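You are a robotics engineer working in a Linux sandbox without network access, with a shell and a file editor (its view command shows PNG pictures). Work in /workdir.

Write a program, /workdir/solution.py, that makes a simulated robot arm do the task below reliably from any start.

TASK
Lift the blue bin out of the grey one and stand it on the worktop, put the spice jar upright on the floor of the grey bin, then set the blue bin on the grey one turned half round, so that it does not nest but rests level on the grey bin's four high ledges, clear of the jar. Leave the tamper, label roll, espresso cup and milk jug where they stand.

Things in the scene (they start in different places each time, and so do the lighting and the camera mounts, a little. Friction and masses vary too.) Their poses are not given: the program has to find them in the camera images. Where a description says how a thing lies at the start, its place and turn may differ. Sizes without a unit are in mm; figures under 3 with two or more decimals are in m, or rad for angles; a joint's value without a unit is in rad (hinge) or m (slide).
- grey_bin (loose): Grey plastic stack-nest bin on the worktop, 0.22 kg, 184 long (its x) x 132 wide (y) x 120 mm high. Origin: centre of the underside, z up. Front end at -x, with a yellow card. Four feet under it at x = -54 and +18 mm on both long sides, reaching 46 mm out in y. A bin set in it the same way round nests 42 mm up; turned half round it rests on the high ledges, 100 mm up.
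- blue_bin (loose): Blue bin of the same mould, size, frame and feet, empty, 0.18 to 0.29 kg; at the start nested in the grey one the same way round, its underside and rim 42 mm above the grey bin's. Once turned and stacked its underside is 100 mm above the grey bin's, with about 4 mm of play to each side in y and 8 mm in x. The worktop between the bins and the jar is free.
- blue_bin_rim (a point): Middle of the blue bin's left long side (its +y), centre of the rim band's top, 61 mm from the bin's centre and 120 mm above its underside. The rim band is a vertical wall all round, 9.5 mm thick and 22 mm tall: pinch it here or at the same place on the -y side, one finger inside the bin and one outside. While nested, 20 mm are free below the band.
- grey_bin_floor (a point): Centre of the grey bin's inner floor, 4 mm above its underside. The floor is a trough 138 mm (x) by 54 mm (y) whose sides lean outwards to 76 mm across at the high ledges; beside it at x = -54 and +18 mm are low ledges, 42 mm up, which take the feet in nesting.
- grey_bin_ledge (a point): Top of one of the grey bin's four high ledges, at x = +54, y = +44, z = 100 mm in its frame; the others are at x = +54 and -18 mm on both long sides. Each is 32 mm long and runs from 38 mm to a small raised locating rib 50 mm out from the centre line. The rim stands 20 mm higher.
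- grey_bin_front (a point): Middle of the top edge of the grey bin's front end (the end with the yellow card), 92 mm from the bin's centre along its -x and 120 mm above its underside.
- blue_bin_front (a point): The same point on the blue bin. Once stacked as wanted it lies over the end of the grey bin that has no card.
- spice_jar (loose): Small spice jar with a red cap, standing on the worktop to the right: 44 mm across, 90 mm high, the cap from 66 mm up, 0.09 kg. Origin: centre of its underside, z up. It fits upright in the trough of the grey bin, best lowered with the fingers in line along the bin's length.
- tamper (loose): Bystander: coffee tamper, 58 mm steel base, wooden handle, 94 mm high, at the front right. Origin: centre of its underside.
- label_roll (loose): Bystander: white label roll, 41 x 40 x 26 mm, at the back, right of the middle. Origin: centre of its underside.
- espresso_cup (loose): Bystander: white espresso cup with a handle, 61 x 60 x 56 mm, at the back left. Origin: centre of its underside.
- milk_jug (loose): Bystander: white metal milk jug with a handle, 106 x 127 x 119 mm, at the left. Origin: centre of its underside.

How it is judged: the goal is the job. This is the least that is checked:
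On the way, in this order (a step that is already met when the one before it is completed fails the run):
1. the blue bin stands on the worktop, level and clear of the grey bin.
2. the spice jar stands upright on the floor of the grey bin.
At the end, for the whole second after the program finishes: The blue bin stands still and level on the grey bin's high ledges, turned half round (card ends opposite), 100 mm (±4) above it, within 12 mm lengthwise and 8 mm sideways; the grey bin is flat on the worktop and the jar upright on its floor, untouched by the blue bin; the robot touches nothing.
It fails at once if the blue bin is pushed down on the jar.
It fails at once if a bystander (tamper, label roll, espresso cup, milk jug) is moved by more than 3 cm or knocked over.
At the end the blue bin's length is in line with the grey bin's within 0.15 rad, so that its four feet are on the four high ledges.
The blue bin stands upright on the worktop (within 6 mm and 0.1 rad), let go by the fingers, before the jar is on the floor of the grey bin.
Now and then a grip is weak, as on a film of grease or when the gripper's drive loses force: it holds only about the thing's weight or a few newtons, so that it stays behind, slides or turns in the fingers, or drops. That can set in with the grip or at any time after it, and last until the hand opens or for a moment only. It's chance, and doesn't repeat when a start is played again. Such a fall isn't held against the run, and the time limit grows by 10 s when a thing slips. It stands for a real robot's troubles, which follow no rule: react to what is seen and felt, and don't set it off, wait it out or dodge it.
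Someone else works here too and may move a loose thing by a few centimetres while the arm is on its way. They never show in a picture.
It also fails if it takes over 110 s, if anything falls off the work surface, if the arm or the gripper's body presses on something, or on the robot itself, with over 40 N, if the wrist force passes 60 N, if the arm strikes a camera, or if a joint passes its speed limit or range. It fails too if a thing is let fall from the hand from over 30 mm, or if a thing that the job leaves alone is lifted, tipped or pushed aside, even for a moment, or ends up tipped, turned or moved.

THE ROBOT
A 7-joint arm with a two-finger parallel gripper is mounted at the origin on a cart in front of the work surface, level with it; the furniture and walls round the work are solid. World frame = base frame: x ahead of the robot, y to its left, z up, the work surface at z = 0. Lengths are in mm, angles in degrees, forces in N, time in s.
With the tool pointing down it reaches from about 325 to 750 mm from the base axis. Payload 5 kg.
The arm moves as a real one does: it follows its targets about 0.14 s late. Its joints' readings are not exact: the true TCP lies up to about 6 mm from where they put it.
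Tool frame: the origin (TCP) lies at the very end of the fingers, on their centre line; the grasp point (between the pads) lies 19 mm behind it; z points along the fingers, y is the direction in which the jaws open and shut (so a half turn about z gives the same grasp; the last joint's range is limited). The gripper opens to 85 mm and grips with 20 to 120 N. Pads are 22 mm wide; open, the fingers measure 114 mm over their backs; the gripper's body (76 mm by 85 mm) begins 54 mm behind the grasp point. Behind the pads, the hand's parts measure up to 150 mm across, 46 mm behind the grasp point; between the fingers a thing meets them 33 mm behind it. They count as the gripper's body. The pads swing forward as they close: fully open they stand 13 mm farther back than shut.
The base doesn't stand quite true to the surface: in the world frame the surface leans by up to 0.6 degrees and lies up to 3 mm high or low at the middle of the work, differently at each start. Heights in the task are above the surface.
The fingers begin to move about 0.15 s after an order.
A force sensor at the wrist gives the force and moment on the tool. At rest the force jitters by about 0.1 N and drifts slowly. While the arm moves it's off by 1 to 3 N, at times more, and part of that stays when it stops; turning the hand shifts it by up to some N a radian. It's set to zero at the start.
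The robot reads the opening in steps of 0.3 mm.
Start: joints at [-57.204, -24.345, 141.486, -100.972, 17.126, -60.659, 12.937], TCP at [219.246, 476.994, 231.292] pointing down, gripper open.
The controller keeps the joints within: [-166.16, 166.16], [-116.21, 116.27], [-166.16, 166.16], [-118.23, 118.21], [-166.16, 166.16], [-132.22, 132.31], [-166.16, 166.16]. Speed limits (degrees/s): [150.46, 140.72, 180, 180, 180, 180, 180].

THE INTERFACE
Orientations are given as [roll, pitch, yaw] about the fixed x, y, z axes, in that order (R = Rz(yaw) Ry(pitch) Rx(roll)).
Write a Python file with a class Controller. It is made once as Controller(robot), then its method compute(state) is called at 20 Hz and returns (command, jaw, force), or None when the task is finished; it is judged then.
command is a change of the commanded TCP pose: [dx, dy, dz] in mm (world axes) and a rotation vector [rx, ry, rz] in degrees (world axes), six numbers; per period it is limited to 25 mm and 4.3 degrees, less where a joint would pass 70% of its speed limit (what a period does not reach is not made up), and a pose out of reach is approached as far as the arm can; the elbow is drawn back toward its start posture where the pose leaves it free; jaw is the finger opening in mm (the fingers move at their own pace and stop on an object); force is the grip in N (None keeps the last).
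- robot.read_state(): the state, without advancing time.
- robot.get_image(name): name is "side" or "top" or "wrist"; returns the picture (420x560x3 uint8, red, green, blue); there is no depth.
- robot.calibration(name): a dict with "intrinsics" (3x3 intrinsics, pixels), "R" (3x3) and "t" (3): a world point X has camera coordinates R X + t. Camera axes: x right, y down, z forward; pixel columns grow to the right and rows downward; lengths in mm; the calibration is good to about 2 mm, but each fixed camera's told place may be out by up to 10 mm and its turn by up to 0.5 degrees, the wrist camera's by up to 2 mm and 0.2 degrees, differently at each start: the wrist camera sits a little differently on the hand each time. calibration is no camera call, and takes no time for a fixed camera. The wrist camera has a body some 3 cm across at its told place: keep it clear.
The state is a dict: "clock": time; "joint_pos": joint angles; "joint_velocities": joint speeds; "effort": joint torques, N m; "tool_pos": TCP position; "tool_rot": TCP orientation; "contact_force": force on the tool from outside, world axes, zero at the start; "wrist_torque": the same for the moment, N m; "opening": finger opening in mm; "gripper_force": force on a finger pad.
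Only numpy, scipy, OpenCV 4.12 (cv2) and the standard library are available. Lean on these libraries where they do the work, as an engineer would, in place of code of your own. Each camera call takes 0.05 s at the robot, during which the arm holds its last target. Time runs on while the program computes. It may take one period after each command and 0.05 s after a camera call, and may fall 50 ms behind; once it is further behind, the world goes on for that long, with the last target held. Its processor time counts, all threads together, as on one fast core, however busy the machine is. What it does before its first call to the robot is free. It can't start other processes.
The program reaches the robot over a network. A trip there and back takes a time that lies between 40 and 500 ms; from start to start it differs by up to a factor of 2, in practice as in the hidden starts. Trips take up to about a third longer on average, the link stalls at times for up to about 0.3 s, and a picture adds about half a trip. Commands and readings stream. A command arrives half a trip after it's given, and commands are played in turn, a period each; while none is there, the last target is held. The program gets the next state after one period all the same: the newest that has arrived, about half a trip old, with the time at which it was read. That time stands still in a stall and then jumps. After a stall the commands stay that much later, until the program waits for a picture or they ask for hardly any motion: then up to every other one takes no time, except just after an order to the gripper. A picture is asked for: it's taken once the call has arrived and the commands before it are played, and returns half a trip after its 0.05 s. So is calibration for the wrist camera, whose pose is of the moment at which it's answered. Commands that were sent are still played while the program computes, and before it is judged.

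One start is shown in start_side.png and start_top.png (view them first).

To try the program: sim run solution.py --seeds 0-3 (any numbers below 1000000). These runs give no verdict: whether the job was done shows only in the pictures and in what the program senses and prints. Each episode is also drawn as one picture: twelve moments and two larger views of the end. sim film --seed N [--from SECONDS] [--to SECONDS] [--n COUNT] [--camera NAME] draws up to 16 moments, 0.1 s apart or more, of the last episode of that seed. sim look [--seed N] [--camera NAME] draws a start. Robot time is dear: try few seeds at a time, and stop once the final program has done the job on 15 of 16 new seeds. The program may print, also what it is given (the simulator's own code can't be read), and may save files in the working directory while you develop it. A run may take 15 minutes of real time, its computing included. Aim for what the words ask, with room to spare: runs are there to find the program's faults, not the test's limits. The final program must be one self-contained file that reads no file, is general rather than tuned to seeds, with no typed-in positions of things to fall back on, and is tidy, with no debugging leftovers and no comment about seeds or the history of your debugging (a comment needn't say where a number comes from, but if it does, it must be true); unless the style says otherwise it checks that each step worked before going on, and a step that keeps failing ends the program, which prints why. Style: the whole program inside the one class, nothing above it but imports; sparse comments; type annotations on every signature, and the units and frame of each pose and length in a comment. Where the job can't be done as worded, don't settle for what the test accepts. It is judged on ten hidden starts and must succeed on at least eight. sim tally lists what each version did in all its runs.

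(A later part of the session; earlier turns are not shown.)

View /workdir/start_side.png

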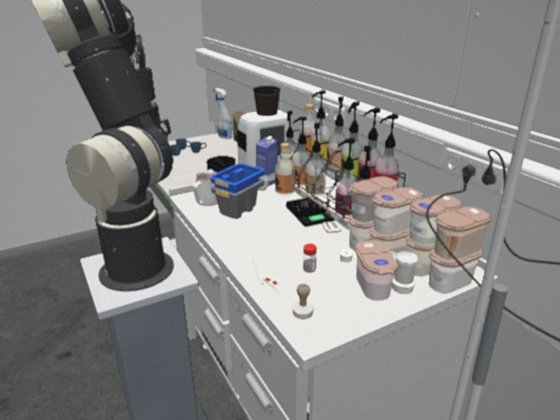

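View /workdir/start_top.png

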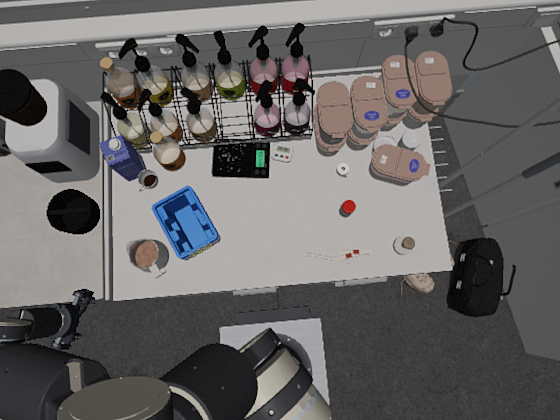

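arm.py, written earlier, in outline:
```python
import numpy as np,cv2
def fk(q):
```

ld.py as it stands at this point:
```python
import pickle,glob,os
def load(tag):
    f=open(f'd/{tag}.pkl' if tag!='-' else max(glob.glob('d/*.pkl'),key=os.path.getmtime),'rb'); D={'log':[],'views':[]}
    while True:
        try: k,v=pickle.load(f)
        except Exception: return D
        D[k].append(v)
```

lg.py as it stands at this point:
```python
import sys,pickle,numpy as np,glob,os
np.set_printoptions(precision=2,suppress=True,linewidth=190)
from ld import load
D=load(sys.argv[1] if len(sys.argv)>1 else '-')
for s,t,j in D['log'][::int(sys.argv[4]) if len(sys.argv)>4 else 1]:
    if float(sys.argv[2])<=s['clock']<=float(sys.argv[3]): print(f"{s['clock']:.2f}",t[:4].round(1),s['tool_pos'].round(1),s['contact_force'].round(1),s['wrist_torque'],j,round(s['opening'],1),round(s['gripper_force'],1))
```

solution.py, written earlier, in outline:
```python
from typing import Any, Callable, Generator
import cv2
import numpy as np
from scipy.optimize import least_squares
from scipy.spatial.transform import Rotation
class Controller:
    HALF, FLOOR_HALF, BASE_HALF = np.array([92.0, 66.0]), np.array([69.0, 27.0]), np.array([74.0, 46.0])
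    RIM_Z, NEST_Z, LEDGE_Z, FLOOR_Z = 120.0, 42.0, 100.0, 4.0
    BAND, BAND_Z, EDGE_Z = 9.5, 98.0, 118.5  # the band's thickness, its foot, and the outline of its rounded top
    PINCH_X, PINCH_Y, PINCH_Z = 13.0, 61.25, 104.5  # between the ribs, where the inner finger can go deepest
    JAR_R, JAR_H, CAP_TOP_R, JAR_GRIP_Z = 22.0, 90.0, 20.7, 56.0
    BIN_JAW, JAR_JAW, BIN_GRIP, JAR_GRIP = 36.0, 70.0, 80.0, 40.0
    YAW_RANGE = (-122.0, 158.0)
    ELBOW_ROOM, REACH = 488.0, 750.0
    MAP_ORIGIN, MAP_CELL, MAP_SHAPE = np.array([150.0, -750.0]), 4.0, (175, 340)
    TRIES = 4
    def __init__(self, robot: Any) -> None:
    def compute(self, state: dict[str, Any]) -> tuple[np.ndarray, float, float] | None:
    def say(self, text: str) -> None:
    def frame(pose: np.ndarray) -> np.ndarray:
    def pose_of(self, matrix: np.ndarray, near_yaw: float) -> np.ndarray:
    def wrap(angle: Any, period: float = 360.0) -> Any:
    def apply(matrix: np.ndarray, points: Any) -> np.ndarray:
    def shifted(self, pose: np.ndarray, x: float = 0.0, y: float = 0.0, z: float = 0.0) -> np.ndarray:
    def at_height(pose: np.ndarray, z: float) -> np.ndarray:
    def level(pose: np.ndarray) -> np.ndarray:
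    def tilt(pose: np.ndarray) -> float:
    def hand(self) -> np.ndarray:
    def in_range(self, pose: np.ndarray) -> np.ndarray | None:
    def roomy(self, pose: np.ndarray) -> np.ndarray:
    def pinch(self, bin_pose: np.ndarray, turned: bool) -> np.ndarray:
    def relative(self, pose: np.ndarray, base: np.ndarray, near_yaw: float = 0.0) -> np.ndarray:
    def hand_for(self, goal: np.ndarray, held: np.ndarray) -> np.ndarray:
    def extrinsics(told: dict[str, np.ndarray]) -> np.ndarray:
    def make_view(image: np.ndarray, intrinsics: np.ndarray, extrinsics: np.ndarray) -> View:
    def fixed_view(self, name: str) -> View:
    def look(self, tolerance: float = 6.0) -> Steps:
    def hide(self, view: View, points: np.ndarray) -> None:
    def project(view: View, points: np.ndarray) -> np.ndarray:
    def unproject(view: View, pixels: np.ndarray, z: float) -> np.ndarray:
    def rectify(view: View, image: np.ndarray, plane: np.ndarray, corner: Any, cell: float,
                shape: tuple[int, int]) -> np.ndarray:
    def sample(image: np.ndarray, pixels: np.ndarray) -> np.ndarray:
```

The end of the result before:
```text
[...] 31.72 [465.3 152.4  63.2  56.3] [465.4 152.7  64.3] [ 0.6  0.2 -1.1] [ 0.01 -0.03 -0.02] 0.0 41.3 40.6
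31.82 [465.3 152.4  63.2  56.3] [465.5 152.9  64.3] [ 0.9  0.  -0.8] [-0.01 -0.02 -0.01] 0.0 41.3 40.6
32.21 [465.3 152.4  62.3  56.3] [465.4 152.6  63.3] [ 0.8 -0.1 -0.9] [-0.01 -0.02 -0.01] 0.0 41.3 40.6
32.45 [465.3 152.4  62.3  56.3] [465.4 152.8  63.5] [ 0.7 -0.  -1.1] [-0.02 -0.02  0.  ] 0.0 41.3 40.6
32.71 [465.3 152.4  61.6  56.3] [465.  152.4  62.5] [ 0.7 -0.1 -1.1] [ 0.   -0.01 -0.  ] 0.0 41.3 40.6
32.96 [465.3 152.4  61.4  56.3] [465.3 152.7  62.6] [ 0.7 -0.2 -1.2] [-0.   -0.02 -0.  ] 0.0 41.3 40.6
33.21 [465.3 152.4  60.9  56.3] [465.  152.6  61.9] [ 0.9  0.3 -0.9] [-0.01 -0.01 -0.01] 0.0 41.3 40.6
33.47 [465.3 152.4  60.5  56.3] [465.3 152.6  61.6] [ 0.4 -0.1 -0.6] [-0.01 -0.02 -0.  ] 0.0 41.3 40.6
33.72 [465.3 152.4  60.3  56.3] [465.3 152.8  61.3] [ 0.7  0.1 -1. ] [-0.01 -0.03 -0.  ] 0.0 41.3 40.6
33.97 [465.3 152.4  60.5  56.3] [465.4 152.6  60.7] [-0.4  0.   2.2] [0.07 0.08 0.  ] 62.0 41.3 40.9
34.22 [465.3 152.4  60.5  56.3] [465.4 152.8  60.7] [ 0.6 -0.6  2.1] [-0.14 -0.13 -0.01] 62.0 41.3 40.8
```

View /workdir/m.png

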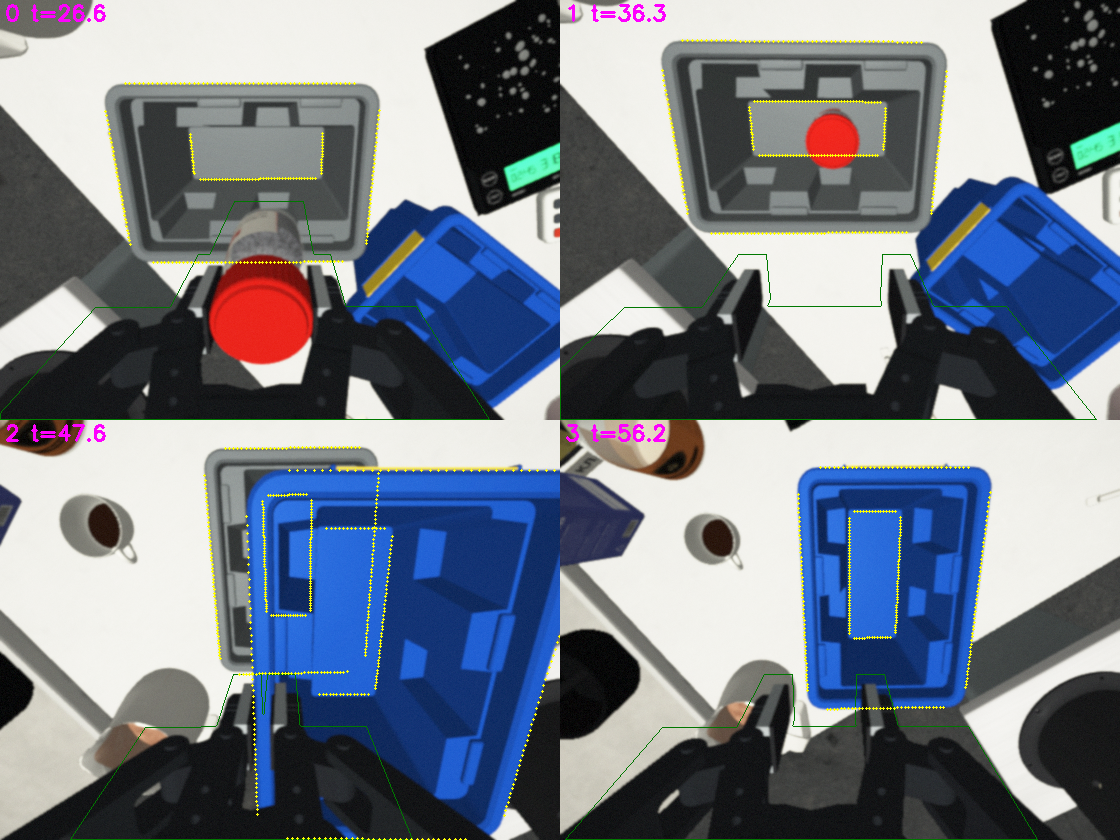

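```bash
cd /workdir; cat > sm.py <<'E'
import numpy as np,cv2
from arm import *
from scipy.spatial.transform import Rotation as Ro
np.set_printoptions(precision=0,suppress=True,linewidth=190)
def solve(q,p,R,n=30):
    for _ in range(n):
        pp,RR,J=fk(q); e=np.r_[(p-pp)/1000,cv2.Rodrigues(R@RR.T)[0].ravel()]
        if np.abs(e).max()<1e-6: break
        d=np.linalg.pinv(J)@e; q=q+d/max(1,np.abs(d).max()/.15)
    return q
def loop(r,z,N=400):
    p=np.array([r,0,z]);R=Ro.from_euler('xyz',[180,0,0],degrees=True).as_matrix()
    q=solve(np.radians([-125,-35,150,-100,25,-50,10.]),p,R,100); out=[];prev=None
    for i in range(N):
        n=np.linalg.svd(fk(q)[2])[2][-1]; n*=(-np.sign(n[2]) if prev is None else np.sign(n@prev)); prev=n
        out.append(np.degrees(q)); q=solve(q+.04*n,p,R)
    return np.array(out)
if __name__=='__main__':
    print(loop(610,114)[::14]); print(loop(450,330)[::14])
    for z in (56,114,176,250):
        row=[]
        for r in (500,530,560,590,620,650,680):
            Q=loop(r,z,70); i=np.argmax(np.diff(Q[:,0])<0); row.append(f"{r}: az0={-166-Q[0,0]:.0f} min={-166-Q[i,0]:.0f} q2={Q[i,1]:.0f}")
        print(z,' | '.join(row))
E
python3 sm.py
```

```text
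[[-138.  -46.  152.  -87.   25.  -53.    6.]
 [-131.  -54.  134.  -86.   43.  -59.   -8.]
 [-129.  -66.  117.  -84.   61.  -69.  -21.]
 [-130.  -80.   99.  -81.   78.  -82.  -29.]
 [-134.  -92.   81.  -79.   94.  -98.  -33.]
 [-141. -103.   62.  -77.  110. -113.  -31.]
 [-150. -109.   43.  -74.  128. -126.  -24.]
 [-160. -111.   24.  -72.  148. -135.  -13.]
 [-168. -111.    7.  -72.  169. -141.    1.]
 [-176. -109.   -7.  -73.  192. -143.   16.]
 [-184. -105.  -21.  -74.  215. -142.   31.]
 [-191.  -99.  -36.  -74.  237. -136.   44.]
 [-197.  -90.  -53.  -74.  258. -126.   52.]
 [-200.  -78.  -71.  -73.  277. -112.   56.]
 [-199.  -66.  -90.  -74.  293.  -97.   56.]
 [-193.  -55. -110.  -76.  309.  -82.   53.]
 [-183.  -47. -131.  -79.  325.  -71.   48.]
 [-171.  -41. -153.  -82.  340.  -61.   41.]
 [-157.  -39. -174.  -86.  355.  -55.   30.]
 [-145.  -42. -194.  -87.  372.  -53.   17.]
 [-136.  -48. -213.  -87.  390.  -54.    2.]
 [-130.  -57. -231.  -85.  408.  -61.  -12.]
 [-129.  -70. -248.  -83.  426.  -72.  -24.]
 [-130.  -83. -265.  -81.  442.  -86.  -31.]
 [-135.  -95. -284.  -79.  458. -102.  -33.]
 [-143. -105. -303.  -76.  475. -117.  -29.]
 [-153. -110. -322.  -74.  493. -128.  -21.]
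 [-162. -111. -340.  -72.  513. -137.   -9.]
 [-170. -110. -357.  -72.  535. -141.    5.]]
[[-100.   12.  141. -109.   -8.  -80.   42.]
 [ -85.   29.  138. -112.  -19.  -91.   56.]
 [ -74.   48.  143. -112.  -28. -107.   71.]
 [ -63.   64.  152. -111.  -31. -126.   84.]
 [ -52.   78.  163. -109.  -29. -144.  100.]
 [ -43.   86.  174. -105.  -18. -160.  119.]
 [ -38.   89.  180. -100.   -0. -169.  142.]
 [ -35.   90.  182.  -95.   20. -175.  165.]
 [ -34.   90.  181.  -91.   42. -179.  188.]
 [ -35.   89.  176.  -87.   64. -184.  209.]
 [ -38.   87.  169.  -86.   87. -191.  229.]
 [ -45.   80.  156.  -88.  108. -205.  240.]
 [ -55.   69.  141.  -90.  122. -224.  239.]
 [ -65.   54.  127.  -93.  133. -242.  232.]
 [ -73.   38.  115.  -96.  145. -259.  221.]
 [ -79.   22.  103.  -98.  159. -273.  206.]
 [ -79.    7.   87. -101.  172. -281.  190.]
 [ -61.    6.   62.  -99.  175. -282.  182.]
 [ -42.    8.   38.  -95.  175. -281.  177.]
 [ -22.   12.   14.  -90.  177. -281.  173.]
 [  -4.   17.  -10.  -84.  183. -281.  167.]
 [  12.   24.  -33.  -81.  193. -281.  159.]
 [  24.   33.  -55.  -80.  207. -279.  148.]
 [  29.   45.  -75.  -82.  223. -274.  136.]
 [  29.   58.  -94.  -84.  238. -264.  122.]
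 [  23.   71. -111.  -88.  251. -250.  109.]
 [  14.   82. -128.  -91.  259. -233.   96.]
 [   2.   89. -145.  -95.  260. -216.   81.]
 [  -8.   91. -160.  -98.  252. -201.   62.]]
56 500: az0=-35 min=-46 q2=-72 | 530: az0=-33 min=-44 q2=-74 | 560: az0=-31 min=-41 q2=-75 | 590: az0=-28 min=-39 q2=-77 | 620: az0=-26 min=-36 q2=-78 | 650: az0=-24 min=-33 q2=-79 | 680: az0=-21 min=-29 q2=-79
114 500: az0=-40 min=-48 q2=-59 | 530: az0=-36 min=-45 q2=-62 | 560: az0=-33 min=-43 q2=-65 | 590: az0=-30 min=-40 q2=-68 | 620: az0=-28 min=-36 q2=-70 | 650: az0=-25 min=-33 q2=-72 | 680: az0=-22 min=-29 q2=-73
176 500: az0=-45 min=-51 q2=-45 | 530: az0=-40 min=-48 q2=-51 | 560: az0=-36 min=-44 q2=-55 | 590: az0=-32 min=-40 q2=-59 | 620: az0=-29 min=-37 q2=-62 | 650: az0=-26 min=-33 q2=-65 | 680: az0=-23 min=-29 q2=-67
250 500: az0=-50 min=-56 q2=-32 | 530: az0=-44 min=-50 q2=-40 | 560: az0=-39 min=-45 q2=-46 | 590: az0=-34 min=-41 q2=-51 | 620: az0=-30 min=-37 q2=-55 | 650: az0=-26 min=-32 q2=-58 | 680: az0=-22 min=-27 q2=-60
```

```bash
cd /workdir; cat > t3.py <<'E'
import numpy as np,cv2
from ld import load
from solution import Controller
np.set_printoptions(precision=1,suppress=True,linewidth=190)
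class C(Controller):
    mode='all'; red=False
    def bin_edges(s,e):
        p,n,r=super().bin_edges(e); k=r if s.mode=='rim' else np.ones(len(r),bool); return p[k],n[k],r[k]
    def shading(s,v,col):
        if s.red: return -v['image'][...,0].copy(),v['open']
        return super().shading(v,col)
c=C(None)
for tag in ('1842920_39','1842955_34'):
  for i,v in enumerate(load(tag)['views']):
    v['image']=v['image'].astype('f4')
    for col,g,r in v['draw'][-1:]:
        if r is None: continue
        o=[]
        for c.mode,c.red in (('all',0),('rim',0),('rim',1)):
            if c.red and col=='grey': continue
            p=c.fit_bin(v,col,r,10,3)[0]; o.append(None if p is None else c.shifted(p,z=120))
        print(i,col,round(v['eye'][2]-r[2]-120),*o)
v=load('1842920_39')['views']
print(v[10]['image'][34:50,250].tolist()); print(v[1]['image'][84:100,330].tolist()); print(v[10]['image'][130,105:125].tolist())
E
python3 t3.py; python3 lg.py 1842955_34 51.3 52.3 3
```

```text
1 blue 230 [451.6 161.8 163.7 -33.6   1.2   0.2] [451.6 161.8 163.4 -33.5   1.   -0.1] [451.9 161.7 164.2 -33.5   0.9  -0.1]
2 blue 161 [451.5 161.4 164.  -33.7   0.7   0.3] [451.4 161.4 164.  -33.6   0.7   0.1] [451.8 161.2 164.2 -33.7   0.6   0.1]
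3 blue 125 [451.3 162.7 176.9 -33.9   0.2   0.4] [451.  162.6 176.7 -33.7  -0.   -0. ] [452.5 162.2 177.1 -34.1   0.2   0.4]
4 blue 126 [540.6 -49.9 165.6 -70.1   0.7   0.1] [540.5 -49.9 165.5 -70.    0.5  -0. ] [540.5 -50.2 165.4 -69.9   0.3  -0.1]
5 blue 231 [541.  -51.  121.2 -69.7   0.2  -0.9] [541.  -51.  120.9 -69.7   0.4  -0.8] [541.2 -51.1 121.5 -69.7   0.5  -0.7]
9 grey 224 [451.3 162.9 125.4 -33.7   0.7  -0.1] [451.3 162.9 125.1 -33.7   1.   -0.3]
10 grey 224 [452.2 161.3 125.9 -34.1   1.7  -0.2] [452.2 161.3 125.8 -34.1   1.7  -0.1]
11 blue 230 [542.  -52.5 122.8 -69.8   1.1   0. ] [542.1 -52.3 122.6 -69.8   0.7   0.2] [541.7 -52.3 122.8 -69.7   0.5  -0.1]
12 blue 161 [541.6 -51.3 122.7 -69.6   1.1  -0.2] [541.7 -51.3 122.7 -69.6   0.9  -0.2] [541.6 -51.3 123.  -69.7   0.8  -0.1]
13 blue 128 [542.9 -51.2 133.3 -69.6   0.2   0. ] [542.9 -51.1 133.1 -69.6   0.    0. ] [542.9 -51.2 133.1 -69.6   0.2   0. ]
14 grey 265 [451.4 162.4 126.  -33.3   1.7  -0.2] [451.4 162.4 126.  -33.3   1.7  -0.2]
15 blue 234 [452.2 166.9 222.7 146.9   1.4   0.2] [452.2 166.9 222.4 146.9   1.3   0.4] [452.4 166.9 222.9 146.9   1.2   0.3]
1 blue 234 [512.7 223.  160.5 -15.    0.7   0.2] [512.6 222.9 160.1 -15.    0.6  -0.1] [512.8 222.9 160.9 -15.    0.5  -0.2]
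2 blue 161 [511.8 222.8 160.9 -15.1   0.3   0.3] [511.7 222.8 160.8 -15.    0.3  -0. ] [512.6 222.5 161.  -15.    0.2   0. ]
3 blue 125 [511.2 224.5 174.1 -15.2  -0.2   0.4] [511.2 224.4 174.1 -15.1  -0.2   0.2] [512.9 224.3 174.4 -15.5  -0.2   0.5]
4 blue 125 [ 520.8   -9.2  162.9 -100.3    0.5    0.2] [ 520.6   -9.   162.7 -100.1    0.     0.3] [ 520.6   -9.4  162.8 -100.    -0.     0.3]
5 blue 231 [520.  -10.4 118.  -99.8   1.   -0.7] [520.  -10.4 117.7 -99.8   0.9  -0.6] [520.1 -10.9 118.7 -99.8   0.9  -0.6]
9 grey 226 [511.7 223.2 120.8 -15.1   0.5  -0.4] [511.7 223.2 120.7 -15.1   0.9  -0.4]
10 grey 222 [512.7 223.1 122.7 -15.2   1.2  -0.7] [512.7 223.1 122.5 -15.2   1.2  -0.7]
11 blue 230 [520.  -13.3 118.8 -99.9   1.4  -0.6] [ 520.1  -13.3  118.6 -100.     1.2   -0.3] [519.9 -13.2 119.1 -99.9   1.1  -0.6]
12 blue 161 [519.7 -13.3 118.7 -99.7   1.3  -0.9] [519.8 -13.3 118.6 -99.7   1.2  -0.9] [519.7 -13.3 119.  -99.7   1.1  -0.8]
13 blue 128 None None None
14 blue 231 [520.2 -15.2 118.7 -99.8   1.3  -0.6] [520.4 -15.2 118.7 -99.9   1.2  -0.1] [520.1 -15.2 119.2 -99.8   1.2  -0.4]
15 blue 162 [519.1 -16.5 117.9 -99.7   1.2  -0.8] [519.1 -16.5 117.8 -99.7   1.1  -0.8] [519.  -16.5 118.2 -99.8   0.9  -0.7]
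16 blue 127 [520.  -16.3 129.4 -99.6   1.   -0.6] [520.  -16.3 129.3 -99.7   0.8  -0.6] [519.9 -16.3 129.6 -99.8   0.6  -0.5]
17 grey 265 [511.1 224.1 122.7 -14.9   1.3  -0.7] [511.1 224.1 122.7 -14.9   1.3  -0.7]
18 blue 233 [512.5 227.  219.5 165.    0.9   0.4] [512.5 226.9 219.5 165.    1.    0.1] [512.5 226.9 220.1 165.1   0.9  -0.1]
[[242, 242, 237], [243, 242, 237], [243, 242, 238], [243, 242, 237], [242, 241, 236], [241, 240, 236], [232, 233, 227], [198, 198, 192], [143, 148, 145], [131, 136, 132], [141, 147, 144], [151, 159, 156], [153, 160, 158], [157, 164, 162], [158, 163, 160], [156, 164, 162]]
[[234, 233, 227], [232, 231, 225], [232, 231, 225], [232, 231, 226], [232, 231, 225], [232, 231, 225], [228, 228, 222], [204, 206, 211], [134, 148, 183], [59, 90, 163], [33, 79, 170], [34, 87, 188], [38, 97, 201], [33, 92, 197], [41, 101, 204], [37, 97, 203]]
[[243, 243, 238], [244, 243, 238], [243, 243, 238], [243, 242, 238], [243, 242, 237], [243, 241, 231], [242, 238, 208], [229, 218, 151], [185, 173, 121], [142, 144, 127], [132, 140, 135], [134, 141, 140], [132, 140, 139], [134, 142, 139], [137, 144, 141], [134, 140, 138], [127, 131, 131], [117, 122, 120], [105, 111, 111], [100, 104, 104]]
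51.40 [458.1 -16.4 102.6  80.3] [457.6 -16.9 102.7] [ 0.1 -0.1 -0.3] [ 0.   -0.    0.01] 0.0 36.0 0.0
51.56 [458.1 -16.4 102.6  80.3] [457.9 -16.5 102.8] [0.2 0.3 0. ] [-0.01 -0.    0.  ] 0.0 36.0 0.0
51.69 [458.1 -16.4 102.6  80.3] [458.1 -16.2 103.1] [ 0.3  0.  -0. ] [-0.   -0.01  0.01] 0.0 31.2 0.0
51.84 [458.1 -16.4 102.6  80.3] [458.1 -16.1 103.1] [ 4.8 -0.  -1.7] [-0.07 -0.76  0.04] 0.0 8.9 11.6
52.00 [458.1 -16.4 102.6  80.3] [458.1 -16.1 103.1] [-1.6  0.7 12.8] [0.01 0.11 0.02] 0.0 7.5 80.3
52.13 [458.1 -16.4 103.6  80.3] [458.1 -16.1 103.1] [-1.4  0.4 12.8] [0.02 0.1  0.03] 0.0 7.5 80.3
52.30 [458.1 -16.4 107.7  80.3] [458.1 -16.1 103.1] [-1.7  0.5 12.8] [0.01 0.11 0.03] 0.0 7.5 80.3
```

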